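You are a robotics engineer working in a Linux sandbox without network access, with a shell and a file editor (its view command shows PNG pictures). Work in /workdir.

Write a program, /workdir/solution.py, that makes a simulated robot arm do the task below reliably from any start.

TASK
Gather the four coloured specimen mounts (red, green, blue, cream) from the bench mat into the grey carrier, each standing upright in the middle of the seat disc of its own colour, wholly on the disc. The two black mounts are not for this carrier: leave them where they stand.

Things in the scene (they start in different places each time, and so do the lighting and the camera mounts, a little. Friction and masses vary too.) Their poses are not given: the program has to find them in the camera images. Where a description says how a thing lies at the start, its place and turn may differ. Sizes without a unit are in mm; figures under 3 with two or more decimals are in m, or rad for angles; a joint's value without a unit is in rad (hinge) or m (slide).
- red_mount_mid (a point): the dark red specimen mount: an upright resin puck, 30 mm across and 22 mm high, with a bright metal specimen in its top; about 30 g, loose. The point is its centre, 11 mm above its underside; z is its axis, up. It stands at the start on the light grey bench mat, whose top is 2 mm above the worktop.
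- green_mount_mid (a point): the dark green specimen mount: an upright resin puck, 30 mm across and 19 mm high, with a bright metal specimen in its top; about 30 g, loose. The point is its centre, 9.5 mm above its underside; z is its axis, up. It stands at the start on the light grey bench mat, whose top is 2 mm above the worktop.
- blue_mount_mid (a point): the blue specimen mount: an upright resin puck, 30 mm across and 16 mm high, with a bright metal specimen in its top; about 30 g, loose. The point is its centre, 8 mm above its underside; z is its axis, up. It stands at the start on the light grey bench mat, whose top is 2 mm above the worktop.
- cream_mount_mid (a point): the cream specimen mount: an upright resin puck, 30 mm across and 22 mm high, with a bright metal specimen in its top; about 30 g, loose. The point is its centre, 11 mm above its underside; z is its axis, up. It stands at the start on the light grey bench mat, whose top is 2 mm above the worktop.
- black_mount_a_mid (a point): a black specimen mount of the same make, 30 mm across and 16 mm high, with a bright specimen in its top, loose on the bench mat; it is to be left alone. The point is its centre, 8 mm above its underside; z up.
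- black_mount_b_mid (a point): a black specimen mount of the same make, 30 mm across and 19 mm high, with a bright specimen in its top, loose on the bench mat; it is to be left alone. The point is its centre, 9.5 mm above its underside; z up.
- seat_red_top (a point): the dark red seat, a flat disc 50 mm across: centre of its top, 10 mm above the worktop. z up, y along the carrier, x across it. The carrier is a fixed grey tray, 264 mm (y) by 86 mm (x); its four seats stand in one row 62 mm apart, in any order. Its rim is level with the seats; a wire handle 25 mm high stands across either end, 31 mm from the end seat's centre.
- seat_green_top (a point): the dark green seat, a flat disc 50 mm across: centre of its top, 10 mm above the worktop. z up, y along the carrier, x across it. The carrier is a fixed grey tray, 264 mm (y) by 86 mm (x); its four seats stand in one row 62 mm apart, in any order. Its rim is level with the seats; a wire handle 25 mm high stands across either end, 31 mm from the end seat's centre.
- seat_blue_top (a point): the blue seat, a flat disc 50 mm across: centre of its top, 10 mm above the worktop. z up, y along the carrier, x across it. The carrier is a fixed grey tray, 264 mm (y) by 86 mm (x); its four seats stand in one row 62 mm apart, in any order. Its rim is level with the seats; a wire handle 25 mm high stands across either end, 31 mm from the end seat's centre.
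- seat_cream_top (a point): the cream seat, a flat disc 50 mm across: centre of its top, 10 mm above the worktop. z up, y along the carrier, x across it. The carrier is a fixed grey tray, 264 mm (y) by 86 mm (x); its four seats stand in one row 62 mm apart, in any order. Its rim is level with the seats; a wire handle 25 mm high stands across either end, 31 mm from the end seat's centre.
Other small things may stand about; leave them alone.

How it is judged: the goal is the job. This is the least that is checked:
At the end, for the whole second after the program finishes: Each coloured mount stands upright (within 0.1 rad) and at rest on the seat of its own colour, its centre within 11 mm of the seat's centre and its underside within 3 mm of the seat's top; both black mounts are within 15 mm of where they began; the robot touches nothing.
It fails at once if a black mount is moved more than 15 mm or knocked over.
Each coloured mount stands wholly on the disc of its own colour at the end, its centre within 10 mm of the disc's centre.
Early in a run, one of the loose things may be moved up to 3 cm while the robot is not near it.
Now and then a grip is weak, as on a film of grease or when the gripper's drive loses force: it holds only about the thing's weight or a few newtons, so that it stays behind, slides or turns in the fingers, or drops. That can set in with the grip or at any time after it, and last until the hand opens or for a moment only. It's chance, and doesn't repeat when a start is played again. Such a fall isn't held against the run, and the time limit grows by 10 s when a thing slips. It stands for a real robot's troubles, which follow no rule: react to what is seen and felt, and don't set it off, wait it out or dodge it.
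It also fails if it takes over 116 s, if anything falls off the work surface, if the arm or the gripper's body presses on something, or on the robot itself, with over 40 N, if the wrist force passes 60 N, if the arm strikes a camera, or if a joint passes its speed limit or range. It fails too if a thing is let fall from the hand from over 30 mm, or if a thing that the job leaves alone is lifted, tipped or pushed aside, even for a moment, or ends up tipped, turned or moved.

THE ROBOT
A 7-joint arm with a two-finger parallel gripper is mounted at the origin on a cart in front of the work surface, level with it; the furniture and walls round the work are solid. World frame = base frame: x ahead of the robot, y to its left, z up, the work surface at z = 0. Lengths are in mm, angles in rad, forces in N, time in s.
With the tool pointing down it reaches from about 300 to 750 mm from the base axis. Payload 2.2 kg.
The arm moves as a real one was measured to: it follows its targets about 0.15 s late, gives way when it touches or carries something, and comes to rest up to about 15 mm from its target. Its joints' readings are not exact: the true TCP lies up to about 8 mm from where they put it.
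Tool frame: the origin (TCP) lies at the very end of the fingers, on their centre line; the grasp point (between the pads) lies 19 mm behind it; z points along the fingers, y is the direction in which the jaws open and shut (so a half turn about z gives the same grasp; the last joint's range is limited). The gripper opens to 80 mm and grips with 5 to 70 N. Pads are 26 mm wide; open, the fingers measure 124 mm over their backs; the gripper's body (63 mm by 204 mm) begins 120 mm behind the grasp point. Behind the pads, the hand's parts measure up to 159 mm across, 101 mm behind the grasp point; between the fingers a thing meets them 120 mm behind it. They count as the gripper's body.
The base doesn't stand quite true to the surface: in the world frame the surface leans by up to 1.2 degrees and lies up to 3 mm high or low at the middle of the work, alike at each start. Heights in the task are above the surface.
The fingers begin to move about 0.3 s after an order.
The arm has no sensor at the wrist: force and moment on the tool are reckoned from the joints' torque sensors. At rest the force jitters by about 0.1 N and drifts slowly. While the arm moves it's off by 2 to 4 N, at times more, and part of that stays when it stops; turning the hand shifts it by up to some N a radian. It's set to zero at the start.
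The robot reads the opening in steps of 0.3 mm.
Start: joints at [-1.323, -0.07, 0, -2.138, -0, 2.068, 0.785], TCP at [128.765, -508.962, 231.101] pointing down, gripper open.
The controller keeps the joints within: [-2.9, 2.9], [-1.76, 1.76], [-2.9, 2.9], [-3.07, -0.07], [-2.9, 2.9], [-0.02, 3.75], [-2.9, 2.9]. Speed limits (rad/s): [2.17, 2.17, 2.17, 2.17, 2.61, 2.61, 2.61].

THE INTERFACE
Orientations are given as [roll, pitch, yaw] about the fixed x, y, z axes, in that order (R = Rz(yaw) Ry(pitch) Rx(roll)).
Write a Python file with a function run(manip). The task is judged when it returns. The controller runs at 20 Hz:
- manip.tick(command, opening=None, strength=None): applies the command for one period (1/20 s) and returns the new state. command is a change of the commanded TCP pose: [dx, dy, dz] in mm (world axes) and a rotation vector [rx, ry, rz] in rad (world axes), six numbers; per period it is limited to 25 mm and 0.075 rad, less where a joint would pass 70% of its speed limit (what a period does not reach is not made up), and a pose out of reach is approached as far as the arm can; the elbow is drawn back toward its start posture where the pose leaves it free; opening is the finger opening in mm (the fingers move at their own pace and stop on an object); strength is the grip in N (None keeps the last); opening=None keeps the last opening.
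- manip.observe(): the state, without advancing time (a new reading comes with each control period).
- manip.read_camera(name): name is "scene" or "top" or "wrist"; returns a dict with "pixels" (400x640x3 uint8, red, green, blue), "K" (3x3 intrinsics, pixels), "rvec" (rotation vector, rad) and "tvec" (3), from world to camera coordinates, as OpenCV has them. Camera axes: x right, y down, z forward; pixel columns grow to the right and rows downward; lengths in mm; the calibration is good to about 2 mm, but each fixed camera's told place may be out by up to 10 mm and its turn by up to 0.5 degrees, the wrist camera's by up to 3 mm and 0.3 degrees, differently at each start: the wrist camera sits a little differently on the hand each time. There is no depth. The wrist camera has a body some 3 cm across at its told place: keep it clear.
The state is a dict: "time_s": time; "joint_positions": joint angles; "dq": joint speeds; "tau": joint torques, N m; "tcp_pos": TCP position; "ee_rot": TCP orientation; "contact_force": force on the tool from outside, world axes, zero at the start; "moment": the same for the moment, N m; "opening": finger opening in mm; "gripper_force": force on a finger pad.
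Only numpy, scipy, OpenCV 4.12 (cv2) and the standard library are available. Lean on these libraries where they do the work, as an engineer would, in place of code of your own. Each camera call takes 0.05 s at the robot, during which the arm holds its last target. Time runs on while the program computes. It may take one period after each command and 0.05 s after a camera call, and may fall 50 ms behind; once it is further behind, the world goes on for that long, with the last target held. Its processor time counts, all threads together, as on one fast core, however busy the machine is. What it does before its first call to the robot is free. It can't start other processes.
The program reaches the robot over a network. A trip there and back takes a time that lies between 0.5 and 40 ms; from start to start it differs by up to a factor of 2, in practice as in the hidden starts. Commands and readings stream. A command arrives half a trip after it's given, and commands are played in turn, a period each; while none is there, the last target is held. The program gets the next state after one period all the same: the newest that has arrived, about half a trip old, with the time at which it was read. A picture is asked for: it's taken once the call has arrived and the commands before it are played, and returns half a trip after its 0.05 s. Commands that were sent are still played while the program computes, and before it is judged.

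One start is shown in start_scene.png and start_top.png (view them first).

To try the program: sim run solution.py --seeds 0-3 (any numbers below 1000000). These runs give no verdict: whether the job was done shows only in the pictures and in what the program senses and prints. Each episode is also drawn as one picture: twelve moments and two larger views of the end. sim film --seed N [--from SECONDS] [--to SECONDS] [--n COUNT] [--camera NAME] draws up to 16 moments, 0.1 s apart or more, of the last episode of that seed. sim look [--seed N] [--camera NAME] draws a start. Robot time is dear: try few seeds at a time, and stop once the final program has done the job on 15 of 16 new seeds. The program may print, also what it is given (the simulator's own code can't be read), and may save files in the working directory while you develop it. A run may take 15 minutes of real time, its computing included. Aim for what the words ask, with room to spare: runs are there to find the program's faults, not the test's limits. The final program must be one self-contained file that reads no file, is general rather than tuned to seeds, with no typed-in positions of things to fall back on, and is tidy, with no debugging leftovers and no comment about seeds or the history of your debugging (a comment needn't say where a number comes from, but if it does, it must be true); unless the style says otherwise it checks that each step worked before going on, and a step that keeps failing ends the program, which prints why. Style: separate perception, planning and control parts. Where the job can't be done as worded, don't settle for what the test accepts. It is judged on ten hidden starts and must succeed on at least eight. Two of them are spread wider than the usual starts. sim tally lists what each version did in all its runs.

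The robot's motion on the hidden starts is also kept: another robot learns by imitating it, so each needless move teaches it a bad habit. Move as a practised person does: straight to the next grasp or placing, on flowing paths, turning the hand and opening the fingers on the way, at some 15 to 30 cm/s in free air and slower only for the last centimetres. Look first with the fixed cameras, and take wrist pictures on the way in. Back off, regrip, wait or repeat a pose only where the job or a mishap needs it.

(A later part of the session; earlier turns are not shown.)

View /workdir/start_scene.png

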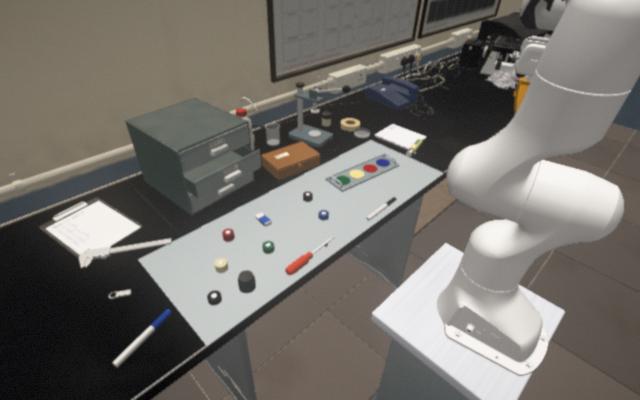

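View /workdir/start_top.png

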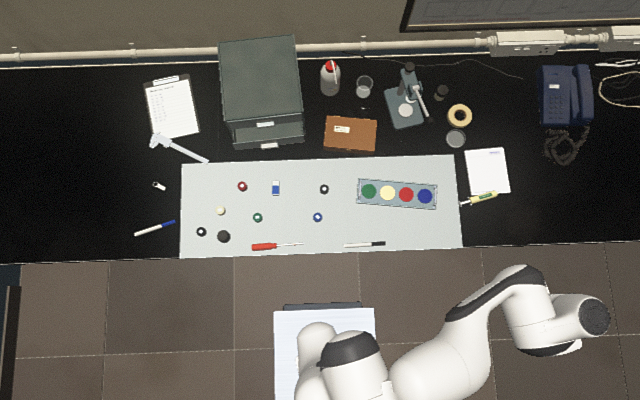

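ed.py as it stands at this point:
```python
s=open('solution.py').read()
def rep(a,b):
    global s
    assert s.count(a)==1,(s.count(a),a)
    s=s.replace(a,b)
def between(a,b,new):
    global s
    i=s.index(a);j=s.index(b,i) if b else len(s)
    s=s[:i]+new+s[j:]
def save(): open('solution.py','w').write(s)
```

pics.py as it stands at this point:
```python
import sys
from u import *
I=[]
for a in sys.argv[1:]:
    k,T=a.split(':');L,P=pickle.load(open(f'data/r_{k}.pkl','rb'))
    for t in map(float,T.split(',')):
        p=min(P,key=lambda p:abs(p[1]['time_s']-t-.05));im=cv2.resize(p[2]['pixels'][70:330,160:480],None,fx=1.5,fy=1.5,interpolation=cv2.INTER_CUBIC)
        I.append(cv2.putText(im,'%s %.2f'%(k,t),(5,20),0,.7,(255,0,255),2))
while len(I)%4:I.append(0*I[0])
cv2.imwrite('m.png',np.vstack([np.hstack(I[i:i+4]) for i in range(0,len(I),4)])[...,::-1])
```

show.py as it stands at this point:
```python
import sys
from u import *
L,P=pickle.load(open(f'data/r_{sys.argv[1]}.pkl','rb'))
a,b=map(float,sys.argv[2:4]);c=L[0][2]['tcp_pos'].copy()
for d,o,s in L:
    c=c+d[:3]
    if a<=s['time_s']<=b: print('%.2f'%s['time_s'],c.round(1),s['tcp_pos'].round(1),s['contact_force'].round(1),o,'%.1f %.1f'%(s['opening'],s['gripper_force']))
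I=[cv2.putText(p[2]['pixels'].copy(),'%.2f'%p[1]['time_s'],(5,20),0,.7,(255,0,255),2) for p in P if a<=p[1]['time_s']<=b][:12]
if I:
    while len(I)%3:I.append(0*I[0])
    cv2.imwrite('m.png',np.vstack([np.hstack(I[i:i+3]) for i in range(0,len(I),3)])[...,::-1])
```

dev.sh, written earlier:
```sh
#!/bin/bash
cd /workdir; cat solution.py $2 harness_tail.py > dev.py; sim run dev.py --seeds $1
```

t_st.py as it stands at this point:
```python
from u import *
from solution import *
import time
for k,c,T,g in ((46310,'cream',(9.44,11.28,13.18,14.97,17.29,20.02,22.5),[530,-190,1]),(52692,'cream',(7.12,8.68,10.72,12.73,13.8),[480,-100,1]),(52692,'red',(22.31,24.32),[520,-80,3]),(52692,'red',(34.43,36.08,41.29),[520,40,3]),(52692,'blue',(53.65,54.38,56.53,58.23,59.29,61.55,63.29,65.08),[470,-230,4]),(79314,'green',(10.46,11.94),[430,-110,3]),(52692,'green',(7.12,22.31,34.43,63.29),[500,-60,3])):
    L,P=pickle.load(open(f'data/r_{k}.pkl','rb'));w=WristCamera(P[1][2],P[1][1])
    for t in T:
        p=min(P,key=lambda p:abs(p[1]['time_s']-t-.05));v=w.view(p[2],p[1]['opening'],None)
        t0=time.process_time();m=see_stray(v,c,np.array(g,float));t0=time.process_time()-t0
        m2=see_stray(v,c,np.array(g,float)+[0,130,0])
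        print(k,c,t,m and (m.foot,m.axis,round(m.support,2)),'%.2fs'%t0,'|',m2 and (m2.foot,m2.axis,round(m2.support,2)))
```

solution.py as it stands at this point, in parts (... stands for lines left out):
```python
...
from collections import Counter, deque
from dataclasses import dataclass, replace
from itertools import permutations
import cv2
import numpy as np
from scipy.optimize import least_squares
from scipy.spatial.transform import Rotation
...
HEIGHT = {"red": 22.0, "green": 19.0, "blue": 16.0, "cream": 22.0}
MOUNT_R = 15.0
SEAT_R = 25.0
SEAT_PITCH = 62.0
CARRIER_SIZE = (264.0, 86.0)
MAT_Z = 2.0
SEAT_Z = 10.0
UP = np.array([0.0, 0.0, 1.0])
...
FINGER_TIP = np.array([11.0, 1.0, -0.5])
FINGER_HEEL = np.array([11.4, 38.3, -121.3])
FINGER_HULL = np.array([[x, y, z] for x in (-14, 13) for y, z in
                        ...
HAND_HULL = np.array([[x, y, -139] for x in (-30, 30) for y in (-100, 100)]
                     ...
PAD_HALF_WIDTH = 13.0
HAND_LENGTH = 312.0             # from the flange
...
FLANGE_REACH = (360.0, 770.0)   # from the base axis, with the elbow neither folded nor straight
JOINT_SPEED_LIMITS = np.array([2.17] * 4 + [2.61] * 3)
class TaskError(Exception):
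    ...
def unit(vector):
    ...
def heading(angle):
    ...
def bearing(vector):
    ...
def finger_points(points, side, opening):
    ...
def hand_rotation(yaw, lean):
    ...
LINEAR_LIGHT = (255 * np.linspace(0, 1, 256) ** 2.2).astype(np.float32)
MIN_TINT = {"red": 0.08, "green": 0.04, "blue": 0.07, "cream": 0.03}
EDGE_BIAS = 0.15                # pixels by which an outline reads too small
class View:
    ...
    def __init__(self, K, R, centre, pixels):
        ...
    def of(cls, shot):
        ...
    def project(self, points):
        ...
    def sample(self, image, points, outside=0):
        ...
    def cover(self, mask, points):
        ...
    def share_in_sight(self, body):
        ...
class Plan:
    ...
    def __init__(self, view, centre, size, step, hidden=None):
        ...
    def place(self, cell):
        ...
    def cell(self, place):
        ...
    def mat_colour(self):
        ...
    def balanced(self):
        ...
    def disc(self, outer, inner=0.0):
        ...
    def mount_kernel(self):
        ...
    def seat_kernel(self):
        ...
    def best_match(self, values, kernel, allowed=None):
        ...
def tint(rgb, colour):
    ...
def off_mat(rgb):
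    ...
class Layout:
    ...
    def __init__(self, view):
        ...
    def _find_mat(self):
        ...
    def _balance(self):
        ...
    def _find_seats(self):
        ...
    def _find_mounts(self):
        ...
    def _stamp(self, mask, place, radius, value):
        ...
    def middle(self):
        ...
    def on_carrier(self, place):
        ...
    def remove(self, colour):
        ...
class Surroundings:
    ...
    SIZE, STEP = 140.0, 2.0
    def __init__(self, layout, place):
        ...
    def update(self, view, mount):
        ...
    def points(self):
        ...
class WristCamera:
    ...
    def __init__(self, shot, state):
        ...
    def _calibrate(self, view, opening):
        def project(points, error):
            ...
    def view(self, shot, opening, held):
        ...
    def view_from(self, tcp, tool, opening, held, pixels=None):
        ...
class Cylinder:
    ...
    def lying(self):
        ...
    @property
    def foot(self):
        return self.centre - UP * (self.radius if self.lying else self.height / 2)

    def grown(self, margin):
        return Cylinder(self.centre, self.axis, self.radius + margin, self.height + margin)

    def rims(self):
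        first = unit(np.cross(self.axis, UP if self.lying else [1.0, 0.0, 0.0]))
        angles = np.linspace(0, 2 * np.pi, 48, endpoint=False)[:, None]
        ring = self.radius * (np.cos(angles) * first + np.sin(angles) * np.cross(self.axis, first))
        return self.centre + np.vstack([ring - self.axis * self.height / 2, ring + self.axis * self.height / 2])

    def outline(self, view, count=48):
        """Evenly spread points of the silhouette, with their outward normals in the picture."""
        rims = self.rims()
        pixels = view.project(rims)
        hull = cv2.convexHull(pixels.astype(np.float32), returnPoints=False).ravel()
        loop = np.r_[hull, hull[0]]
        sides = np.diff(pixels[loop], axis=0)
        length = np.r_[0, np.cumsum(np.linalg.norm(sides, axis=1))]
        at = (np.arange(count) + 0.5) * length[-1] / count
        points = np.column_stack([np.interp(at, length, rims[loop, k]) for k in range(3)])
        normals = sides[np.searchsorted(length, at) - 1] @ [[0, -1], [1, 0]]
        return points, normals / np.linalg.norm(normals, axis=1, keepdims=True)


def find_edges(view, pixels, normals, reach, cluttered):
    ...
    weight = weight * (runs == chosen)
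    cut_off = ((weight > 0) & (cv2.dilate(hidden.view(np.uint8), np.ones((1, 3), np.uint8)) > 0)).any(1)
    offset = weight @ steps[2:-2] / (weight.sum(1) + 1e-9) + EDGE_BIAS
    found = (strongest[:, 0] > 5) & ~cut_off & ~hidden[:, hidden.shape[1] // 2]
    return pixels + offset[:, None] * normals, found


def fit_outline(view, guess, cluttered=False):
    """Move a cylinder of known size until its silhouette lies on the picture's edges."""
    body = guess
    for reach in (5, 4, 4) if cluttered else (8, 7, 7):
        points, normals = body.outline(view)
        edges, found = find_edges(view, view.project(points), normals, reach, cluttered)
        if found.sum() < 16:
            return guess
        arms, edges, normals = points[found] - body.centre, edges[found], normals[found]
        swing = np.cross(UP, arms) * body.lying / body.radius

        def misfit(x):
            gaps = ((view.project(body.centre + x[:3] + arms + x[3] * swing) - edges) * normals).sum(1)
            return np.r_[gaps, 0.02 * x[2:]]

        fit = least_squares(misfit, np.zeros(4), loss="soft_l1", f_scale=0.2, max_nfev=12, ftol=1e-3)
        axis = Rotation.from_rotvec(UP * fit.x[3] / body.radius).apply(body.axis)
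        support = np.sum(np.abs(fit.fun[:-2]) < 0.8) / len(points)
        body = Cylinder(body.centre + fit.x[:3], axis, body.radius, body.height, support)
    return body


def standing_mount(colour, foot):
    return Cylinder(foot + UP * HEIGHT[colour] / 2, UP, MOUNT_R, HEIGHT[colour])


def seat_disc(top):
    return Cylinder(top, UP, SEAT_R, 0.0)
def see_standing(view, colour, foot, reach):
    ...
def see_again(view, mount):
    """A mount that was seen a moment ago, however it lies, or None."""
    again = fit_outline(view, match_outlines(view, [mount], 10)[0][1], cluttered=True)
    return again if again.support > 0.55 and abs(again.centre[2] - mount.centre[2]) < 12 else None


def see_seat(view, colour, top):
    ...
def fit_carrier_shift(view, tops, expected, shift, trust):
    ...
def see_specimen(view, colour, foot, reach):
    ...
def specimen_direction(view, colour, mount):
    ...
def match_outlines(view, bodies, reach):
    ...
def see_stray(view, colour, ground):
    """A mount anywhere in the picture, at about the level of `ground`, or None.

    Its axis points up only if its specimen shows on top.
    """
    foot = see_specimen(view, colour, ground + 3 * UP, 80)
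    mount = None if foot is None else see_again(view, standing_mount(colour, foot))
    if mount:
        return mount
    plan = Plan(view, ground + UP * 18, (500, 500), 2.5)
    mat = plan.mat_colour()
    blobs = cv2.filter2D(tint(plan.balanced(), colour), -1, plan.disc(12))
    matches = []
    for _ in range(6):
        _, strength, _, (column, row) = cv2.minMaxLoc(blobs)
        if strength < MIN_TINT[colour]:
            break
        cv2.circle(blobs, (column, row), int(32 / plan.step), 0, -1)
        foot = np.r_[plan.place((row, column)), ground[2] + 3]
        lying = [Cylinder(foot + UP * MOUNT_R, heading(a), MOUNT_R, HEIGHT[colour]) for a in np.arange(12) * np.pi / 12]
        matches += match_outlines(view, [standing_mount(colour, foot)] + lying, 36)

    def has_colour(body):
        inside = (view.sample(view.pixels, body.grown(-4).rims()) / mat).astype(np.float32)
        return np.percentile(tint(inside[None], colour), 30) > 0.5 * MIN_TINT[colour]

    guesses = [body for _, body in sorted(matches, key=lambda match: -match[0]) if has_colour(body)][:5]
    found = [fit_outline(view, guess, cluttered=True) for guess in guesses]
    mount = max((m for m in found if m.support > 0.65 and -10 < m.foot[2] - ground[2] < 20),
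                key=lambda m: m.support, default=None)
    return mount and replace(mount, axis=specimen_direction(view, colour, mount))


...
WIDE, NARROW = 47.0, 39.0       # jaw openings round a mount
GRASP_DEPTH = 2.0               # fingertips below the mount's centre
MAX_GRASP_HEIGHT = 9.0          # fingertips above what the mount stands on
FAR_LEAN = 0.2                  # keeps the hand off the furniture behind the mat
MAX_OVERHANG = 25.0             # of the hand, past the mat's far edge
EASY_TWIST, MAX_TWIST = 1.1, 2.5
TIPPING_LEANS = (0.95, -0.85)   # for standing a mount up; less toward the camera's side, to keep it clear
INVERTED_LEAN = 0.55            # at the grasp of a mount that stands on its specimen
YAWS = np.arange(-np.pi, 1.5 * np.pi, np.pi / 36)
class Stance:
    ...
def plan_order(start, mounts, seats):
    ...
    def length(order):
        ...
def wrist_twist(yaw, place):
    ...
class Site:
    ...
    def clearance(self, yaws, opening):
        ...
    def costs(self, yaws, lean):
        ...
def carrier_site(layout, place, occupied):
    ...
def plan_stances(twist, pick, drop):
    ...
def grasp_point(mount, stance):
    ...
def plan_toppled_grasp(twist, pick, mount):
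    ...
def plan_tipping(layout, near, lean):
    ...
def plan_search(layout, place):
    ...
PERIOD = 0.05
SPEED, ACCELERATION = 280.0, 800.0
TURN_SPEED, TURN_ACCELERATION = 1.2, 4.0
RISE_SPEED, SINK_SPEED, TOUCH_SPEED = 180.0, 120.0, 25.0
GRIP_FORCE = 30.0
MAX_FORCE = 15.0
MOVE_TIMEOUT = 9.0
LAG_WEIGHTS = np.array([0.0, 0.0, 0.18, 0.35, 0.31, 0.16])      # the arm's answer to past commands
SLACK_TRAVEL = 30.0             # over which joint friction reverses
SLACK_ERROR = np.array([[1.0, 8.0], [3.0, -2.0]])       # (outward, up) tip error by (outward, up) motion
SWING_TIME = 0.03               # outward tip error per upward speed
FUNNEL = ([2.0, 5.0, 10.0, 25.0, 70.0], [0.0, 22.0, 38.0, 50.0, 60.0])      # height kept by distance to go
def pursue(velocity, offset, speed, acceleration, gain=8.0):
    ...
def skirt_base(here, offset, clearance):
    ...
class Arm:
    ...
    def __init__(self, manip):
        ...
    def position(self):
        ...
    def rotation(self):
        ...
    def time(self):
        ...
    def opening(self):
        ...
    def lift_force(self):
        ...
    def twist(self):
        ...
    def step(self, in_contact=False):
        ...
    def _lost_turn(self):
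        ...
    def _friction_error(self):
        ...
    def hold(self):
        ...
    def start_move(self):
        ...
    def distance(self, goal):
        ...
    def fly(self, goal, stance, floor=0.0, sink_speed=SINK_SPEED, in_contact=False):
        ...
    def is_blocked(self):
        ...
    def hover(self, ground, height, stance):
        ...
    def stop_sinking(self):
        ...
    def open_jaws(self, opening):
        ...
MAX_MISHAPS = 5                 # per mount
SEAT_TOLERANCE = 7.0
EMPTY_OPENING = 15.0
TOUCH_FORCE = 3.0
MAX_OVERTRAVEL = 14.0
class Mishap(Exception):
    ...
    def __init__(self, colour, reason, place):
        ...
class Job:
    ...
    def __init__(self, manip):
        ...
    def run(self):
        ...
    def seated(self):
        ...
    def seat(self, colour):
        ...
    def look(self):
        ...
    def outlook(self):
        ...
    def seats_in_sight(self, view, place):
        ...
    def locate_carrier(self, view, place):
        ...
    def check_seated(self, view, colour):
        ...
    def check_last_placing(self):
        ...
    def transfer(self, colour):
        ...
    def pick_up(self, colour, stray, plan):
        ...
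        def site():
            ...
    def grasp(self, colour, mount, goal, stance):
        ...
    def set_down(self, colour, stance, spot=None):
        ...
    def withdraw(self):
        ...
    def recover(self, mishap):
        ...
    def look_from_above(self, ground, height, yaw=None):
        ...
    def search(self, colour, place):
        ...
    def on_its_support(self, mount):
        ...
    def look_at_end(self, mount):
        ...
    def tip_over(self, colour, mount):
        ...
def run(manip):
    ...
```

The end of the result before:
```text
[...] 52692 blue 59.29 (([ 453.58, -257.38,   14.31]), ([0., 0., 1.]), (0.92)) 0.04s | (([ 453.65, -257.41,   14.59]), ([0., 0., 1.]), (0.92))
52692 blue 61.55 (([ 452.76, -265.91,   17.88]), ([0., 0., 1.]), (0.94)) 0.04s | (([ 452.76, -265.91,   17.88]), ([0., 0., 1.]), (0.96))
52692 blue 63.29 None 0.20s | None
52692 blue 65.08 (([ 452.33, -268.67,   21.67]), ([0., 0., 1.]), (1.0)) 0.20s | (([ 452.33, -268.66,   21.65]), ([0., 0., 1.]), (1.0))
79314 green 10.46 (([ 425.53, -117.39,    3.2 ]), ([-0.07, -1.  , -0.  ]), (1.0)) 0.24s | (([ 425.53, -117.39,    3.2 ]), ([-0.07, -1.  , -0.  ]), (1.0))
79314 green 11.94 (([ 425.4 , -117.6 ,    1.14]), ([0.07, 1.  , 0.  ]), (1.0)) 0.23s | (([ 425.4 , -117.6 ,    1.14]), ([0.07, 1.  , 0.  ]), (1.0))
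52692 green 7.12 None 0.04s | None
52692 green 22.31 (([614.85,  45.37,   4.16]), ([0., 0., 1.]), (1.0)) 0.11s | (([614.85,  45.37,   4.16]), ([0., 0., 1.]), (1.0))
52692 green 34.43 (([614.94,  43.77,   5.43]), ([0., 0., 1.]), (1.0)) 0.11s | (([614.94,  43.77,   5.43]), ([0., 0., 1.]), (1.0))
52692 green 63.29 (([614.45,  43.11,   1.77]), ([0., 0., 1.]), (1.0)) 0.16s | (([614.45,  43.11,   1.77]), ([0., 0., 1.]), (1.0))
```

```bash
cd /workdir; python3 - <<'E'
from ed import *
rep("-10 < m.foot[2] - ground[2] < 20","-10 < m.foot[2] - ground[2] < 26")
rep("mount.centre[2]) < 12 else","mount.centre[2]) < 20 else")
save()
E
cat trace.py fall_tail.py > fall.py; ./dev.sh 16,17,18,19 fall.py | sed 's/np.float64//g; s/array//g' | grep -v "shift\|see_standing\|drawn"
```

```text
seed 16: ran (46.4 s, 0.23 s of it while the program computed)
  peaks (forces smoothed over 0.04 s; joint_speed as a share of its limit): {'wrist_N': 14.91, 'joint_speed': 0.43}
  printed:
        plan_stances 0.18 (0.61 0.0 47) (-0.61 0.0 47) clear 21 50
        grasp 5.16 [-3.16 -0.   -3.83] [ 3.23  0.79 -1.89]
    cream mount: it slipped from the fingers; looking for it
        see_specimen 9.44 ('cream', ([ 21.38, -11.9 ,   0.  ]))
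        see_again 9.44 [ 551.65 -201.65   10.32] ax s0.96
        see_stray 9.44 [ 551.65 -201.65   10.32] ax s0.96
        plan_stances 9.44 (-0.70 0.0 47) (-0.70 0.0 47) clear 50 50
        see_again 9.55 [ 551.76 -201.79   11.55] ax s0.98
        see_again 10.06 [ 552.05 -202.14   12.39] ax s0.92
        grasp 11.22 [-0.25  0.   -0.13] [0.76 0.53 1.86]
        touch 12.88 [ 1.19 -0.24 -3.23] ref -8.8 F 7.4
        plan_stances 13.28 (-0.17 0.0 47) (-1.48 0.0 47) clear 50 11
        see_specimen 13.73 ('cream', ([ 2.42, -0.53,  0.  ]))
        grasp 17.27 [-2.98  0.   -2.3 ] [ 2.9  -0.44 -0.37]
    red mount: it slipped from the fingers; looking for it
        see_specimen 20.63 ('red', ([ -3.21, -54.5 ,   0.  ]))
        see_again 20.63 [504.94 -79.99   6.64] ax s1.00
        see_stray 20.63 [504.94 -79.99   6.64] ax s1.00
        plan_stances 20.63 (-1.40 0.0 47) (-1.48 0.0 47) clear 4 11
        see_again 20.74 [504.91 -79.98   6.76] ax s1.00
        plan_stances 20.74 (-1.05 0.0 47) (-1.48 0.0 47) clear 4 11
        see_again 21.36 [504.98 -81.3    6.3 ] ax s1.00
        plan_stances 21.36 (-1.22 0.0 39) (-1.48 0.0 47) clear 6 11
        grasp 22.62 [-1.17  0.   -1.63] [ 2.3  -0.36  0.32]
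        touch 24.03 [ 0.   -0.56  5.22] ref -1.8 F 21.4
        plan_stances 24.48 (-0.26 0.0 47) (-1.13 0.0 47) clear 50 26
        see_specimen 24.98 ('red', ([1.47, 1.28, 0.  ]))
        grasp 28.10 [-2.01 -0.    0.01] [ 1.55 -1.92  2.01]
    blue mount: it slipped from the fingers; looking for it
        see_specimen 32.23 ('blue', ([-18.02, -58.  ,   0.  ]))
        see_again 32.23 [ 505.61 -263.57   16.82] ax s1.00
        see_stray 32.23 [ 505.61 -263.57   16.82] ax s1.00
        plan_stances 32.23 (-1.05 0.0 47) (-0.96 0.0 47) clear 23 21
        see_again 32.34 [ 505.48 -263.59   16.27] ax s0.98
        see_again 32.95 [ 505.28 -265.28   16.26] ax s0.96
        grasp 34.21 [-1.97  0.   -1.74] [ 2.52 -0.82  0.21]
        touch 35.73 [ 1.53 -0.14 -0.5 ] ref -5.6 F 4.9
        plan_stances 36.17 (-0.79 0.0 47) (-1.48 0.0 47) clear 31 11
        see_specimen 36.62 ('blue', ([ 1.48, -0.14,  0.  ]))
        grasp 38.86 [-0.69  0.   -1.65] [ 0.89 -0.02  0.33]
        touch 41.28 [-0.07  1.25  3.79] ref -6.2 F 3.4
        see_specimen 42.43 ('green', ([0.51, 3.42, 0.  ]))
        see_specimen 44.15 ('red', ([1.58, 1.05, 0.  ]))
        see_specimen 44.15 ('green', ([0.19, 2.02, 0.  ]))
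        see_specimen 44.15 ('blue', ([ 1.81, -0.65,  0.  ]))
        see_specimen 44.15 ('cream', ([ 2.42, -0.53,  0.  ]))
    log 46310
seed 17: ran (59.13 s, 2.05 s of it while the program computed)
  peaks (forces smoothed over 0.04 s; joint_speed as a share of its limit): {'wrist_N': 9.77, 'joint_speed': 0.68}
  printed:
        plan_stances 0.17 (-0.35 0.0 47) (-1.48 0.0 47) clear 47 11
        grasp 4.15 [-1.63  0.   -2.76] [ 1.63 -0.11 -0.79]
    cream mount: it slipped from the fingers; looking for it
        see_specimen 7.12 ('cream', ([-21.24, -26.84,   0.  ]))
        see_again 7.12 [ 460.28 -127.5     0.57] ax s0.94
        see_stray 7.12 [ 460.28 -127.5     0.57] ax s0.94
        plan_stances 7.12 (-1.40 0.0 47) (-1.48 0.0 47) clear 24 11
        see_again 7.23 [ 463.67 -128.4    16.82] ax s0.71
        see_again 7.74 [ 462.6  -128.15    9.08] ax s0.71
        grasp 8.95 [-0.85  0.   -1.15] [ 2.12 -0.51  0.81]
        touch 10.27 [ 1.13 -0.61  0.94] ref -1.4 F 5.0
        plan_stances 10.72 (-0.70 0.0 47) (-0.96 0.0 47) clear 15 21
        see_specimen 11.17 ('cream', ([2.96, 0.08, 0.  ]))
        grasp 13.28 [-1.35  0.   -0.47] [ 1.46 -0.37  1.51]
    red mount: it slipped from the fingers; looking for it
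        see_specimen 15.89 ('red', None)
        see_stray 15.89 None
        see_specimen 16.89 ('red', None)
        see_stray 16.89 None
        see_specimen 18.32 ('red', None)
        specimen_direction 18.32 [-0. -0. -1.]
        see_stray 18.32 [ 517.06 -136.21   23.41] ax[-0. -0. -1.] s0.73
        see_specimen 19.83 ('red', ([-11.11, -22.56,   0.  ]))
        see_again 19.83 None
        specimen_direction 19.83 [-0. -0. -1.]
        see_stray 19.83 [ 521.3  -142.82   21.23] ax[-0. -0. -1.] s0.81
        see_specimen 20.36 ('red', ([-15.11, -16.56,   0.  ]))
        see_again 20.36 None
        specimen_direction 20.36 [-0. -0. -1.]
        see_stray 20.36 [ 521.18 -142.78   19.43] ax[-0. -0. -1.] s0.79
        see_again 20.61 [ 521.3  -142.84   18.98] ax[ 0.  0. -1.] s0.79
        grasp 24.57 [-7.11  0.    0.55] [ 0.13 -0.41  1.9 ]
        plan_tipping 24.57 (([510.,  52.,   2.]), '(1.57 -0.8 47)')
        touch 26.87 [ 46.42 211.49  -7.67] ref 1.9 F 11.0
        see_specimen 28.77 ('red', None)
        specimen_direction 28.77 [ 0.17 -0.98 -0.  ]
        see_stray 28.77 [528.31  32.18   5.17] ax[ 0.17 -0.98 -0.  ] s1.00
        see_specimen 29.59 ('red', None)
        specimen_direction 29.59 [ 0.17 -0.98 -0.  ]
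        see_stray 29.59 [528.28  31.88   4.12] ax[ 0.17 -0.98 -0.  ] s1.00
        see_again 29.80 [528.36  32.03   4.39] ax[ 0.17 -0.99  0.  ] s1.00
        grasp 31.11 [ 0.83 -0.   -7.72] [ 2.82 -0.2  -1.8 ]
        plan_tipping 31.11 (([512.,  52.,   2.]), '(1.57 -0.8 47)')
        touch 32.66 [ 47.13 217.88  -4.73] ref 1.4 F 17.8
        see_specimen 34.56 ('red', ([7.4 , 7.29, 0.  ]))
        see_again 34.56 [532.12  48.39   5.84] ax s1.00
        see_stray 34.56 [532.12  48.39   5.84] ax s1.00
        plan_stances 34.56 (0.79 0.0 47) (-0.00 0.0 47) clear 33 15
        see_again 34.67 [532.    48.39   6.25] ax s1.00
        grasp 36.43 [-1.47 -0.   -3.52] [ 2.79 -0.51 -1.51]
        touch 39.01 [ 2.28 -0.88 -2.54] ref -5.9 F 6.3
        plan_stances 39.46 (0.52 0.0 47) (-0.52 0.0 47) clear 36 13
        see_specimen 39.91 ('red', ([3.84, 0.14, 0.  ]))
        grasp 43.14 [-0.13 -0.   -0.46] [ 0.82 -1.09  1.53]
    blue mount: it slipped from the fingers; looking for it
        see_specimen 46.97 ('blue', None)
        see_stray 46.97 None
        see_specimen 47.98 ('blue', None)
        specimen_direction 47.98 [-0.61  0.79  0.  ]
        see_stray 47.98 [ 447.23 -236.73   20.09] ax[-0.61  0.79  0.  ] s0.75
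        see_specimen 49.04 ('blue', None)
        see_stray 49.04 None
        see_specimen 50.28 ('blue', None)
        see_stray 50.28 None
        see_specimen 52.17 ('blue', None)
        specimen_direction 52.17 [-0.52  0.86  0.  ]
        see_stray 52.17 [ 446.22 -225.87   25.08] ax[-0.52  0.86  0.  ] s0.90
        see_specimen 53.90 ('blue', None)
        see_stray 53.90 None
        see_specimen 56.84 ('blue', None)
        see_stray 56.84 None
    Stopped: the blue mount cannot be found
    log 52692
seed 18: ran (65.72 s, 1.13 s of it while the program computed)
  peaks (forces smoothed over 0.04 s; joint_speed as a share of its limit): {'wrist_N': 14.31, 'joint_speed': 0.65}
  printed:
        plan_stances 0.18 (-0.35 0.0 47) (-1.66 0.0 47) clear 12 13
        grasp 4.28 [-1.96  0.   -2.98] [ 1.9  -0.33 -1.02]
    blue mount: it slipped from the fingers; looking for it
        see_specimen 7.27 ('blue', ([  2.64, -24.25,   0.  ]))
        see_again 7.27 [ 505.25 -123.92   16.49] ax s0.94
        see_stray 7.27 [ 505.25 -123.92   16.49] ax s0.94
        plan_stances 7.27 (-1.48 0.0 47) (-1.66 0.0 47) clear 20 13
        see_again 7.38 [ 505.27 -123.98   16.48] ax s0.94
        see_again 7.83 [ 505.35 -125.78   16.3 ] ax s0.92
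        grasp 9.09 [-0.92  0.   -1.52] [ 2.73 -0.71  0.43]
        touch 10.65 [ 2.   -0.01  0.27] ref -7.8 F 4.4
        plan_stances 11.10 (-0.44 0.0 47) (-1.13 0.0 47) clear 50 23
        see_specimen 11.55 ('blue', ([1.79, 1.96, 0.  ]))
        grasp 14.77 [-1.87 -0.   -0.12] [ 1.4  -1.41  1.89]
    red mount: it slipped from the fingers; looking for it
        see_specimen 18.52 ('red', None)
        specimen_direction 18.52 [0.27 0.96 0.  ]
        see_stray 18.52 [503.69 -29.5    6.11] ax[0.27 0.96 0.  ] s1.00
        see_specimen 21.38 ('red', None)
        specimen_direction 21.38 [0.27 0.96 0.  ]
        see_stray 21.38 [503.07 -29.94   4.45] ax[0.27 0.96 0.  ] s1.00
        see_again 21.62 [503.04 -30.03   4.26] ax[0.27 0.96 0.  ] s1.00
        grasp 22.89 [ 0.22 -0.   -6.93] [ 1.23 -0.55 -0.96]
        plan_tipping 22.89 (([438.,  52.,   2.]), '(1.57 0.9 47)')
        touch 24.69 [-55.71 212.9  -12.23] ref 5.7 F 3.2
        see_specimen 26.64 ('red', ([ 6.35, -6.65,  0.  ]))
        see_again 26.64 [445.59  29.55   4.79] ax s1.00
        see_stray 26.64 [445.59  29.55   4.79] ax s1.00
        plan_stances 26.64 (0.79 0.0 47) (0.09 0.0 47) clear 40 13
        see_again 26.76 [445.68  29.69   4.88] ax s1.00
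        grasp 28.52 [-1.8  -0.   -3.28] [ 2.61 -0.13 -1.36]
        touch 30.66 [-1.01 -0.21  3.82] ref -2.2 F 11.7
        plan_stances 31.11 (0.70 0.0 47) (-0.35 0.0 47) clear 12 15
        see_specimen 31.56 ('red', ([0.58, 0.  , 0.  ]))
        grasp 34.28 [-1.36 -0.   -1.33] [ 2.17 -0.5   0.61]
    cream mount: it slipped from the fingers; looking for it
        see_specimen 37.70 ('cream', None)
        specimen_direction 37.70 [-0.25  0.97  0.  ]
        see_stray 37.70 [ 483.29 -200.22    8.33] ax[-0.25  0.97  0.  ] s0.96
        see_specimen 39.17 ('cream', None)
        specimen_direction 39.17 [-0.23  0.97  0.  ]
        see_stray 39.17 [ 484.12 -198.42    5.85] ax[-0.23  0.97  0.  ] s0.96
        see_again 39.42 [ 484.14 -198.38    5.7 ] ax[-0.23  0.97  0.  ] s0.96
    cream mount: the hand cannot get to it; looking for it
        see_specimen 40.98 ('cream', None)
        specimen_direction 40.98 [-0.21  0.98  0.  ]
        see_stray 40.98 [ 466.96 -202.31   11.73] ax[-0.21  0.98  0.  ] s0.90
        see_specimen 41.88 ('cream', None)
        specimen_direction 41.88 [-0.23  0.97  0.  ]
        see_stray 41.88 [ 466.52 -202.88    8.77] ax[-0.23  0.97  0.  ] s0.88
        see_again 42.17 [ 465.99 -202.54    7.87] ax[-0.18  0.98  0.  ] s0.88
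        grasp 43.43 [-1.49  0.   -6.03] [ 2.42 -0.88 -0.09]
        plan_tipping 43.43 (([434.,   6.,   2.]), '(1.57 -0.8 47)')
        touch 47.13 [-49.27 223.82  -7.19] ref -9.1 F 4.7
        see_specimen 49.03 ('cream', ([0.65, 9.88, 0.  ]))
        see_again 49.03 [433.78  -1.9   -5.13] ax s0.92
        see_stray 49.03 [433.78  -1.9   -5.13] ax s0.92
        plan_stances 49.03 (0.79 0.0 47) (-0.00 0.0 47) clear 38 14
        see_again 49.15 [433.66  -2.02  -6.  ] ax s0.92
        grasp 50.87 [-1.61 -0.   -2.53] [ 2.29 -0.07 -0.58]
        touch 53.64 [ 0.63  0.41 -6.29] ref -5.7 F 6.4
        plan_stances 54.04 (-0.09 0.0 47) (-1.66 0.0 47) clear 44 13
        see_specimen 54.49 ('cream', ([1.85, 0.56, 0.  ]))
        grasp 57.27 [-2.69  0.   -2.29] [ 2.65  0.24 -0.37]
        touch 60.38 [1.3  0.64 2.28] ref -6.7 F 5.1
        see_specimen 61.53 ('green', ([1.72, 1.17, 0.  ]))
        see_specimen 63.44 ('red', ([3.82, 2.9 , 0.  ]))
        see_specimen 63.44 ('green', ([1.42, 0.2 , 0.  ]))
        see_specimen 63.44 ('blue', ([1.73, 2.02, 0.  ]))
        see_specimen 63.44 ('cream', ([ 2.55, -0.86,  0.  ]))
    log 8093
seed 19: ran (63.88 s, 0.72 s of it while the program computed)
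  peaks (forces smoothed over 0.04 s; joint_speed as a share of its limit): {'wrist_N': 7.24, 'joint_speed': 0.68}
  printed:
        plan_stances 0.17 (0.44 0.0 47) (-0.35 0.0 47) clear 26 50
        grasp 4.89 [-3.02 -0.   -3.27] [ 3.49 -0.44 -1.31]
    blue mount: it slipped from the fingers; looking for it
        see_specimen 8.52 ('blue', ([22.85,  6.15,  0.  ]))
        see_again 8.52 [564.29 -90.19  17.71] ax s1.00
        see_stray 8.52 [564.29 -90.19  17.71] ax s1.00
        plan_stances 8.52 (-0.35 0.0 47) (-0.44 0.0 47) clear 31 50
        see_again 8.62 [564.53 -90.39  18.13] ax s0.98
        see_again 9.14 [566.85 -90.36  16.37] ax s1.00
        grasp 10.36 [-2.05  0.   -1.17] [ 2.1  -0.15  0.8 ]
        touch 11.92 [ 1.38 -0.3   2.03] ref -8.6 F 3.7
        plan_stances 12.37 (-0.00 0.0 47) (-0.61 0.0 47) clear 10 13
        see_specimen 12.82 ('blue', ([-0.88, -0.4 ,  0.  ]))
        grasp 15.19 [-2.44  0.   -1.87] [2.39 0.23 0.08]
    cream mount: it slipped from the fingers; looking for it
        see_specimen 17.96 ('cream', None)
        specimen_direction 17.96 [-0.85 -0.53 -0.  ]
        see_stray 17.96 [ 515.65 -133.56   10.09] ax[-0.85 -0.53 -0.  ] s0.92
        see_specimen 19.64 ('cream', None)
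        specimen_direction 19.64 [0.87 0.5  0.  ]
        see_stray 19.64 [ 518.71 -135.41    9.85] ax[0.87 0.5  0.  ] s0.73
        see_again 19.88 [ 518.53 -135.37    9.55] ax[0.87 0.5  0.  ] s0.77
        grasp 21.19 [ 0.15 -0.   -3.27] [-0.08 -0.21  2.73]
        plan_tipping 21.19 (([430., -80.,   2.]), '(1.57 0.9 47)')
        touch 24.19 [-111.09   75.57  -11.1 ] ref -10.9 F 3.2
        see_specimen 26.19 ('cream', ([ 4.58, -9.42,  0.  ]))
        see_again 26.19 [ 428.24 -112.88   -1.14] ax s1.00
        see_stray 26.19 [ 428.24 -112.88   -1.14] ax s1.00
        plan_stances 26.19 (0.70 0.0 47) (0.26 0.0 47) clear 36 13
        see_again 26.30 [ 428.33 -112.88   -1.68] ax s1.00
        grasp 28.11 [-1.12 -0.   -2.69] [ 1.85 -0.7  -0.76]
        touch 30.48 [ 0.41  0.28 -5.82] ref -6.0 F 3.2
        plan_stances 30.88 (0.87 0.0 47) (1.22 0.0 47) clear 27 11
        see_specimen 31.33 ('cream', ([ 2.33, -3.17,  0.  ]))
        grasp 33.72 [-1.26 -0.   -1.07] [ 2.05 -0.24  0.86]
    green mount: it slipped from the fingers; looking for it
        see_specimen 36.23 ('green', None)
        specimen_direction 36.23 [-0.97  0.23  0.  ]
        see_stray 36.23 [631.56 -54.93   1.22] ax[-0.97  0.23  0.  ] s0.98
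        see_specimen 38.12 ('green', None)
        specimen_direction 38.12 [-0.97  0.26  0.  ]
        see_stray 38.12 [629.71 -52.71   3.93] ax[-0.97  0.26  0.  ] s1.00
        see_again 38.33 [629.56 -52.64   3.67] ax[-0.97  0.25  0.  ] s1.00
        grasp 41.99 [ 2.61  0.   -6.55] [ 2.21 -1.94 -0.52]
        plan_tipping 41.99 (([488., 130.,   2.]), '(1.57 0.9 47)')
        touch 44.79 [-76.16 161.98 -13.29] ref -8.4 F 2.9
        see_specimen 46.84 ('green', ([ 8.88, -9.35,  0.  ]))
        see_again 46.84 [492.52 103.5    4.16] ax s1.00
        see_stray 46.84 [492.52 103.5    4.16] ax s1.00
        plan_stances 46.84 (1.22 0.0 47) (1.22 0.0 47) clear 36 11
        see_again 46.95 [492.46 103.44   3.99] ax s1.00
        grasp 48.46 [-0.6  -0.   -2.33] [ 3.26 -0.74 -0.41]
        touch 50.61 [0.43 0.51 0.15] ref -6.5 F 5.4
        plan_stances 51.06 (1.75 0.0 47) (1.22 0.0 47) clear 50 11
        see_specimen 51.51 ('green', ([ 1.71, -0.17,  0.  ]))
        grasp 54.54 [ 1.07 -0.   -0.23] [ 1.45 -0.86  1.77]
        touch 58.31 [2.68 0.65 1.33] ref -5.7 F 3.8
        see_specimen 59.46 ('red', ([ 3.44, -3.13,  0.  ]))
        see_specimen 61.62 ('red', ([ 3.47, -3.28,  0.  ]))
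        see_specimen 61.62 ('green', ([0.98, 2.83, 0.  ]))
        see_specimen 61.62 ('blue', ([ 3.6 , -3.27,  0.  ]))
        see_specimen 61.62 ('cream', ([ 3.04, -3.78,  0.  ]))
    log 72794
4 run
```

```bash
cd /workdir; python3 pics.py 52692:15.89,16.89,19.83,46.97,47.98,49.04,52.17 8093:39.17,40.98 72794:17.96,19.64,61.62; python3 show.py 8093 39.4 40.5 >/tmp/o; cat /tmp/o; python3 pics.py 52692:15.89,16.89,19.83,46.97,47.98,49.04,52.17 8093:39.17,40.98 72794:17.96,19.64,61.62
```

View /workdir/m.png

```text
39.42 [ 486.9 -209.    74.7] [ 490.1 -217.1   70.7] [-0.3 -0.1 -0.3] 47.0 47.1 0.0
39.52 [ 487.5 -205.6   71.6] [ 490.1 -217.    70.7] [-0.4 -0.2  0.1] 47.0 47.1 0.0
39.58 [ 487.4 -202.7   68.3] [ 490.2 -216.8   70.6] [-0.5 -0.   0.2] 47.0 47.1 0.0
39.62 [ 488.  -200.7   63.8] [ 490.2 -215.8   70.3] [ 0.3 -0.6  0.8] 47.0 47.1 0.0
39.67 [ 488.4 -199.1   58.7] [ 489.6 -213.5   69.3] [-0.3 -1.2  0.9] 47.0 47.1 0.0
39.73 [ 489.  -198.    52.6] [ 488.4 -209.9   67.4] [-0.2 -2.5  0.8] 47.0 47.1 0.0
39.77 [ 489.2 -197.3   46.5] [ 486.6 -205.9   64.6] [ 0.5 -1.8  1.9] 47.0 47.1 0.0
39.83 [ 489.6 -197.2   40.5] [ 484.6 -202.2   60.9] [ 0.6 -1.3  2.1] 47.0 47.1 0.0
39.88 [ 489.8 -197.3   35.4] [ 483.3 -199.5   56.2] [ 0.8 -0.1  1. ] 47.0 47.1 0.0
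39.92 [ 490.  -197.7   31.2] [ 482.6 -198.    50.7] [ 0.7 -0.4  1. ] 47.0 47.1 0.0
39.98 [ 490.1 -198.    27.8] [ 482.3 -197.5   44.6] [ 0.1 -1.   1.4] 47.0 47.1 0.0
40.02 [ 490.1 -198.1   25. ] [ 482.2 -197.7   38.4] [ 1.1 -0.7  0.5] 47.0 47.1 0.0
40.08 [ 490.1 -198.1   22.8] [ 482.2 -198.1   32.7] [ 0.8 -0.6  1.7] 47.0 47.1 1.0
40.12 [ 490.2 -198.    21.3] [ 483.4 -198.9   29.3] [-3.7 -2.  16.3] 47.0 47.1 9.7
40.17 [ 488.7 -197.4   21.8] [ 485.3 -200.4   30. ] [-1.7 -2.3 12.1] 47.0 47.1 5.6
40.23 [ 485.9 -196.    23.5] [ 486.7 -201.9   30.9] [ 0.5 -2.5  8.3] 47.0 47.1 3.4
40.27 [ 482.4 -194.2   28. ] [ 486.6 -202.5   30.8] [-0.  -1.9  7.1] 47.0 47.1 3.5
40.33 [ 478.8 -192.2   35. ] [ 486.2 -202.4   30.6] [-0.3 -2.2  8. ] 47.0 47.1 4.0
40.38 [ 475.7 -190.6   43.8] [ 486.  -202.    30.5] [-0.1 -2.   8.1] 47.0 47.1 4.3
40.42 [ 474.9 -189.8   51.4] [ 485.7 -201.4   31.3] [ 0.  -1.1  4.4] 47.0 47.1 2.7
40.48 [ 474.1 -187.8   57.9] [ 485.1 -200.    33.3] [ 0.4 -0.9 -0.8] 47.0 47.1 0.4
```

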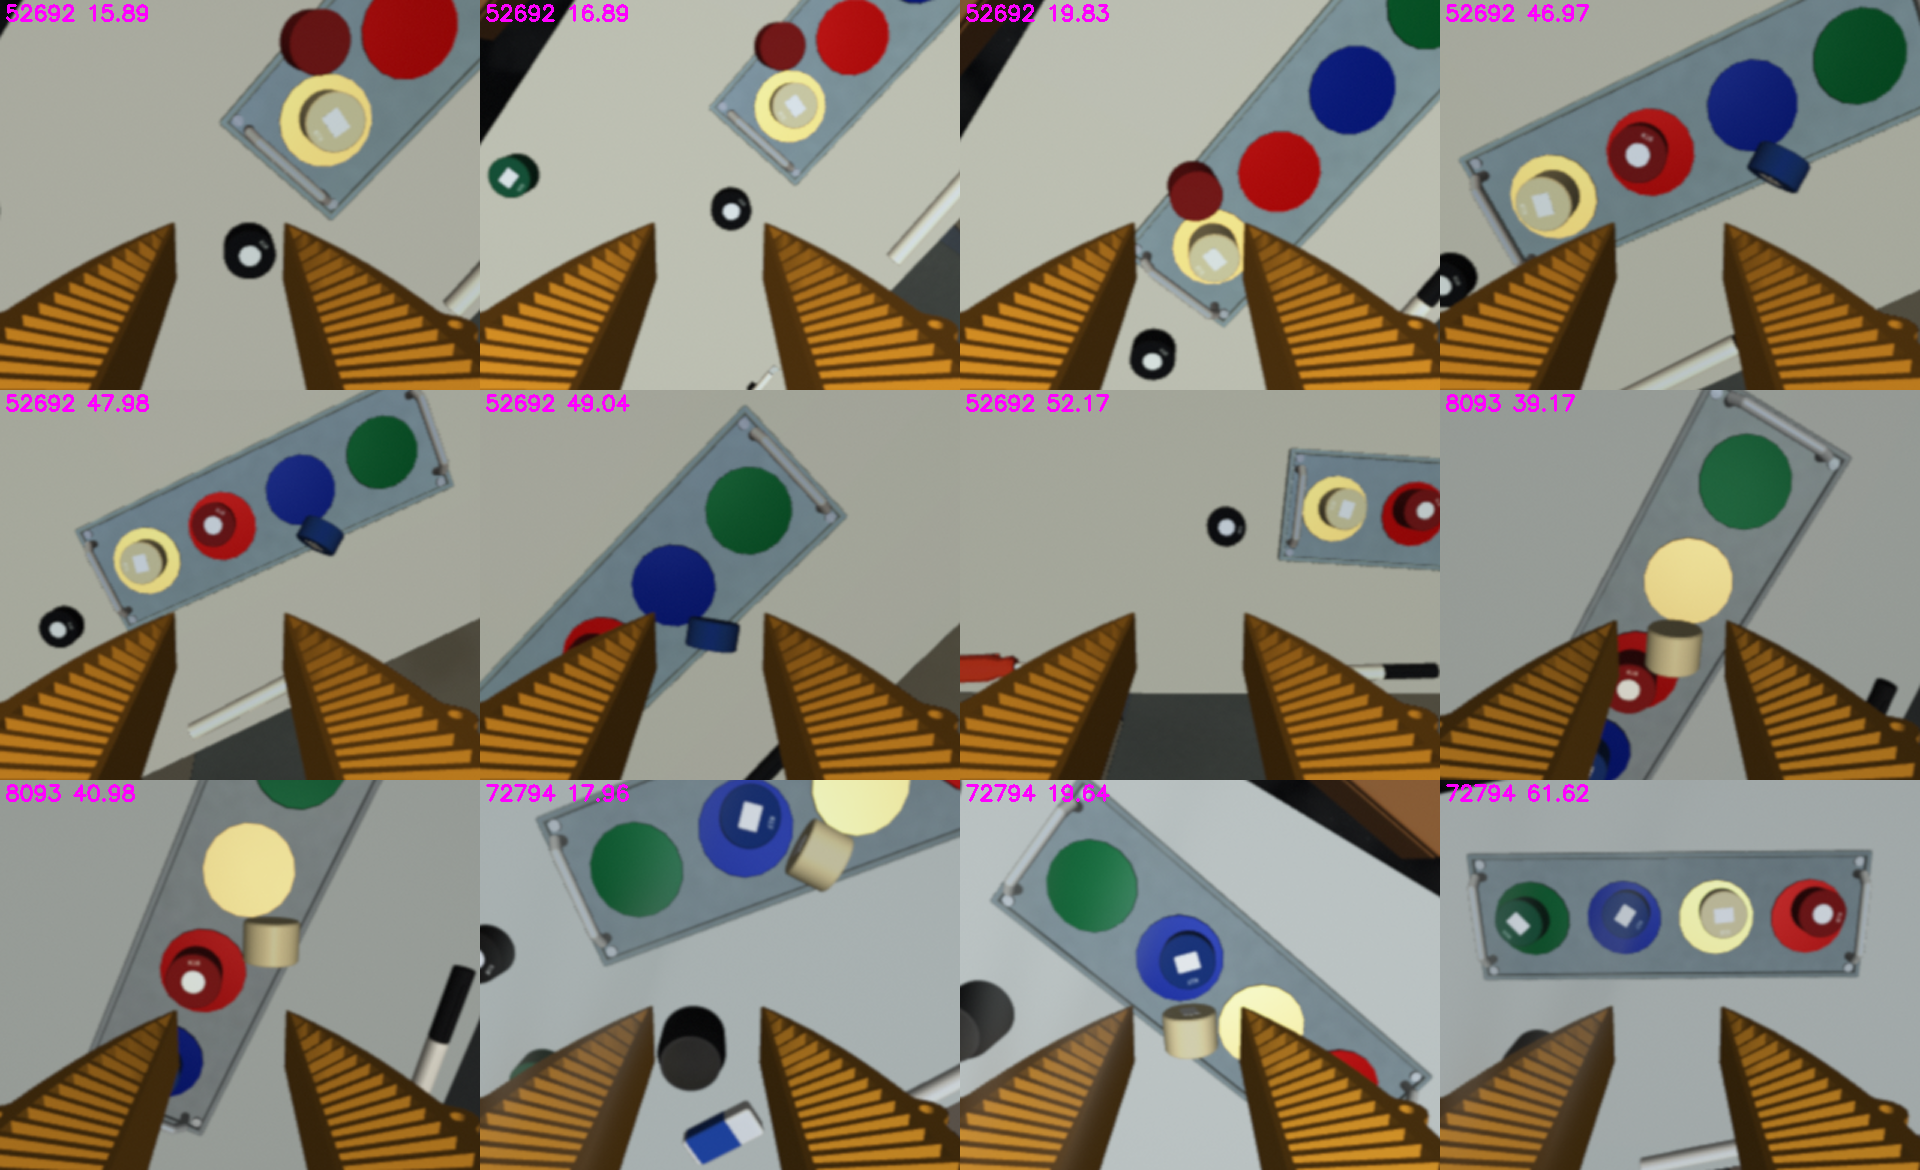

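```bash
cd /workdir; python3 - <<'E'
from ed import *
between("def fit_outline(","def standing_mount",'''def fit_outline(view, guess, stray=False):
    """Move a cylinder of known size until its silhouette lies on the picture's edges.

    A stray mount may lie among other edges, and at any angle.
    """
    body = guess
    for reach in (5, 4, 4) if stray else (8, 7, 7):
        points, normals = body.outline(view)
        edges, found = find_edges(view, view.project(points), normals, reach, stray)
        if found.sum() < 16:
            return guess
        arms, edges, normals = points[found] - body.centre, edges[found], normals[found]
        pivots = body.cross_axes() / body.radius if stray else np.zeros((0, 3))
        swings = np.cross(pivots[:, None], arms)

        def misfit(x):
            moved = body.centre + x[:3] + arms + np.tensordot(x[3:], swings, 1)
            return np.r_[0.02 * x[2], 0.2 * x[3:], ((view.project(moved) - edges) * normals).sum(1)]

        fit = least_squares(misfit, np.zeros(3 + len(pivots)), loss="soft_l1", f_scale=0.2, max_nfev=12, ftol=1e-3)
        axis = Rotation.from_rotvec(fit.x[3:] @ pivots).apply(body.axis)
        support = np.sum(np.abs(fit.fun[-len(arms):]) < 0.8) / len(points)
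        body = replace(body, centre=body.centre + fit.x[:3], axis=axis, support=support)
    return body


''')
import ed
ed.s=ed.s.replace("cluttered=True","stray=True")
between("    def rims(self):","    def outline",'''    def cross_axes(self):
        first = unit(np.cross(self.axis, UP if self.lying else [1.0, 0.0, 0.0]))
        return np.array([first, np.cross(self.axis, first)])

    def rims(self):
        angles = np.linspace(0, 2 * np.pi, 48, endpoint=False)
        ring = self.radius * np.column_stack([np.cos(angles), np.sin(angles)]) @ self.cross_axes()
        return self.centre + np.vstack([ring - self.axis * self.height / 2, ring + self.axis * self.height / 2])

''')
save()
E
python3 - <<'E'
s=open('/workdir/t_st.py').read()
i=s.index('for k,c,T,g in');j=s.index('\n',i)
s=s[:i]+"for k,c,T,g in ((52692,'red',(15.89,16.89,19.83,28.77,29.59,34.56),[510,-80,3]),(52692,'blue',(46.97,47.98,49.04,50.28,52.17),[470,-230,4]),(46310,'blue',(32.23,32.95),[500,-230,2]),(46310,'cream',(9.44,10.06),[530,-190,2]),(8093,'cream',(37.7,39.17,40.98,41.88),[490,-190,2]),(72794,'cream',(17.96,19.64),[510,-120,2]),(72794,'green',(36.23,38.12),[600,-20,2]),(52692,'cream',(7.12,7.74),[480,-100,2])):"+s[j:]
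open('/workdir/t_st.py','w').write(s)
E
python3 t_st.py | sed 's/np.float64//g; s/array//g'
```

```text
52692 red 15.89 (([ 520.35, -138.43,   17.29]), ([ 0.12, -0.05, -0.99]), (0.98)) 0.27s | (([ 520.35, -138.43,   17.29]), ([ 0.12, -0.05, -0.99]), (0.98))
52692 red 16.89 (([ 515.67, -144.48,   16.33]), ([-0.11, -0.4 ,  0.91]), (0.58)) 0.05s | (([ 519.85, -138.61,   24.08]), ([ 0.13, -0.06, -0.99]), (0.98))
52692 red 19.83 (([ 520.76, -141.61,   16.5 ]), ([ 0.11,  0.02, -0.99]), (1.0)) 0.25s | (([ 520.76, -141.61,   16.5 ]), ([ 0.11,  0.02, -0.99]), (1.0))
52692 red 28.77 (([528.32,  32.73,   7.43]), ([ 0.18, -0.98,  0.02]), (1.0)) 0.25s | (([528.32,  32.73,   7.43]), ([ 0.18, -0.98,  0.02]), (1.0))
52692 red 29.59 (([528.19,  32.75,   6.59]), ([ 0.17, -0.98,  0.03]), (1.0)) 0.21s | (([528.19,  32.75,   6.59]), ([ 0.17, -0.98,  0.03]), (1.0))
52692 red 34.56 (([532.24,  48.58,   6.96]), ([-0.02,  0.01,  1.  ]), (1.0)) 0.24s | (([532.24,  48.57,   6.89]), ([-0.02,  0.01,  1.  ]), (1.0))
52692 blue 46.97 (([ 445.8 , -234.24,   13.12]), ([ 0.51, -0.83, -0.22]), (1.0)) 0.27s | (([ 445.8 , -234.24,   13.12]), ([ 0.51, -0.83, -0.22]), (1.0))
52692 blue 47.98 (([ 445.14, -235.09,   15.86]), ([-0.5 ,  0.83,  0.22]), (1.0)) 0.25s | (([ 445.14, -235.09,   15.86]), ([-0.5 ,  0.83,  0.22]), (1.0))
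52692 blue 49.04 (([ 446.2 , -236.54,   12.78]), ([ 0.52, -0.83, -0.21]), (1.0)) 0.26s | (([ 446.2 , -236.54,   12.78]), ([ 0.52, -0.83, -0.21]), (1.0))
52692 blue 50.28 (([ 445.49, -239.07,   17.93]), ([-0.51,  0.84,  0.2 ]), (1.0)) 0.24s | (([ 445.49, -239.07,   17.93]), ([-0.51,  0.84,  0.2 ]), (1.0))
52692 blue 52.17 (([ 444.46, -232.8 ,   15.17]), ([-0.52,  0.84,  0.17]), (1.0)) 0.23s | (([516.88, -94.09,  -0.92]), ([-0.07, -0.13,  0.99]), (0.56))
46310 blue 32.23 (([ 505.33, -263.72,   15.51]), ([-0.05,  0.  ,  1.  ]), (1.0)) 0.06s | (([ 505.36, -263.71,   15.54]), ([-0.04,  0.  ,  1.  ]), (1.0))
46310 blue 32.95 (([ 505.39, -265.41,   17.11]), ([-0.01, -0.02,  1.  ]), (1.0)) 0.05s | (([ 505.39, -265.38,   16.93]), ([-0.01, -0.02,  1.  ]), (1.0))
46310 cream 9.44 (([ 551.69, -201.84,   11.66]), ([ 0.02, -0.01,  1.  ]), (0.98)) 0.06s | (([ 551.67, -201.82,   11.59]), ([ 0.02, -0.01,  1.  ]), (0.98))
46310 cream 10.06 (([ 551.66, -201.01,   12.39]), ([ 0.06, -0.13,  0.99]), (0.94)) 0.06s | (([ 551.88, -201.01,   12.86]), ([ 0.04, -0.14,  0.99]), (0.96))
8093 cream 37.7 (([ 482.73, -200.25,    5.41]), ([-0.24,  0.97, -0.03]), (0.98)) 0.23s | (([ 482.73, -200.25,    5.41]), ([-0.24,  0.97, -0.03]), (0.98))
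8093 cream 39.17 (([ 483.48, -196.52,    0.93]), ([-0.23,  0.97, -0.07]), (0.94)) 0.20s | (([ 483.48, -196.52,    0.93]), ([-0.23,  0.97, -0.07]), (0.94))
8093 cream 40.98 (([ 467.2 , -202.62,   13.88]), ([-0.21,  0.98,  0.03]), (0.9)) 0.21s | (([ 467.2 , -202.62,   13.88]), ([-0.21,  0.98,  0.03]), (0.9))
8093 cream 41.88 (([ 466.03, -203.28,   10.  ]), ([-0.14,  0.99,  0.02]), (0.9)) 0.20s | (([ 466.03, -203.28,   10.  ]), ([-0.14,  0.99,  0.02]), (0.9))
72794 cream 17.96 (([ 515.75, -133.59,   10.29]), ([-0.85, -0.53,  0.01]), (0.92)) 0.23s | (([ 515.75, -133.59,   10.29]), ([-0.85, -0.53,  0.01]), (0.92))
72794 cream 19.64 (([ 520.4 , -134.5 ,   14.82]), ([ 0.85,  0.52, -0.06]), (0.83)) 0.20s | (([ 520.4 , -134.5 ,   14.82]), ([ 0.85,  0.52, -0.06]), (0.83))
72794 green 36.23 (([629.68, -52.8 ,   7.69]), ([-0.97,  0.24, -0.06]), (0.98)) 0.22s | (([629.68, -52.8 ,   7.69]), ([-0.97,  0.24, -0.06]), (0.98))
72794 green 38.12 (([629.5 , -52.65,   3.41]), ([-0.97,  0.26, -0.01]), (1.0)) 0.24s | (([629.5 , -52.65,   3.41]), ([-0.97,  0.26, -0.01]), (1.0))
52692 cream 7.12 (([ 463.  , -127.13,    6.41]), ([-0.16, -0.09,  0.98]), (1.0)) 0.07s | (([ 460.12, -127.87,    1.94]), ([0.05, 0.01, 1.  ]), (0.96))
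52692 cream 7.74 (([ 463.28, -127.35,    8.12]), ([-0.14, -0.09,  0.99]), (1.0)) 0.07s | (([ 463.28, -127.35,    8.14]), ([-0.14, -0.09,  0.99]), (1.0))
```

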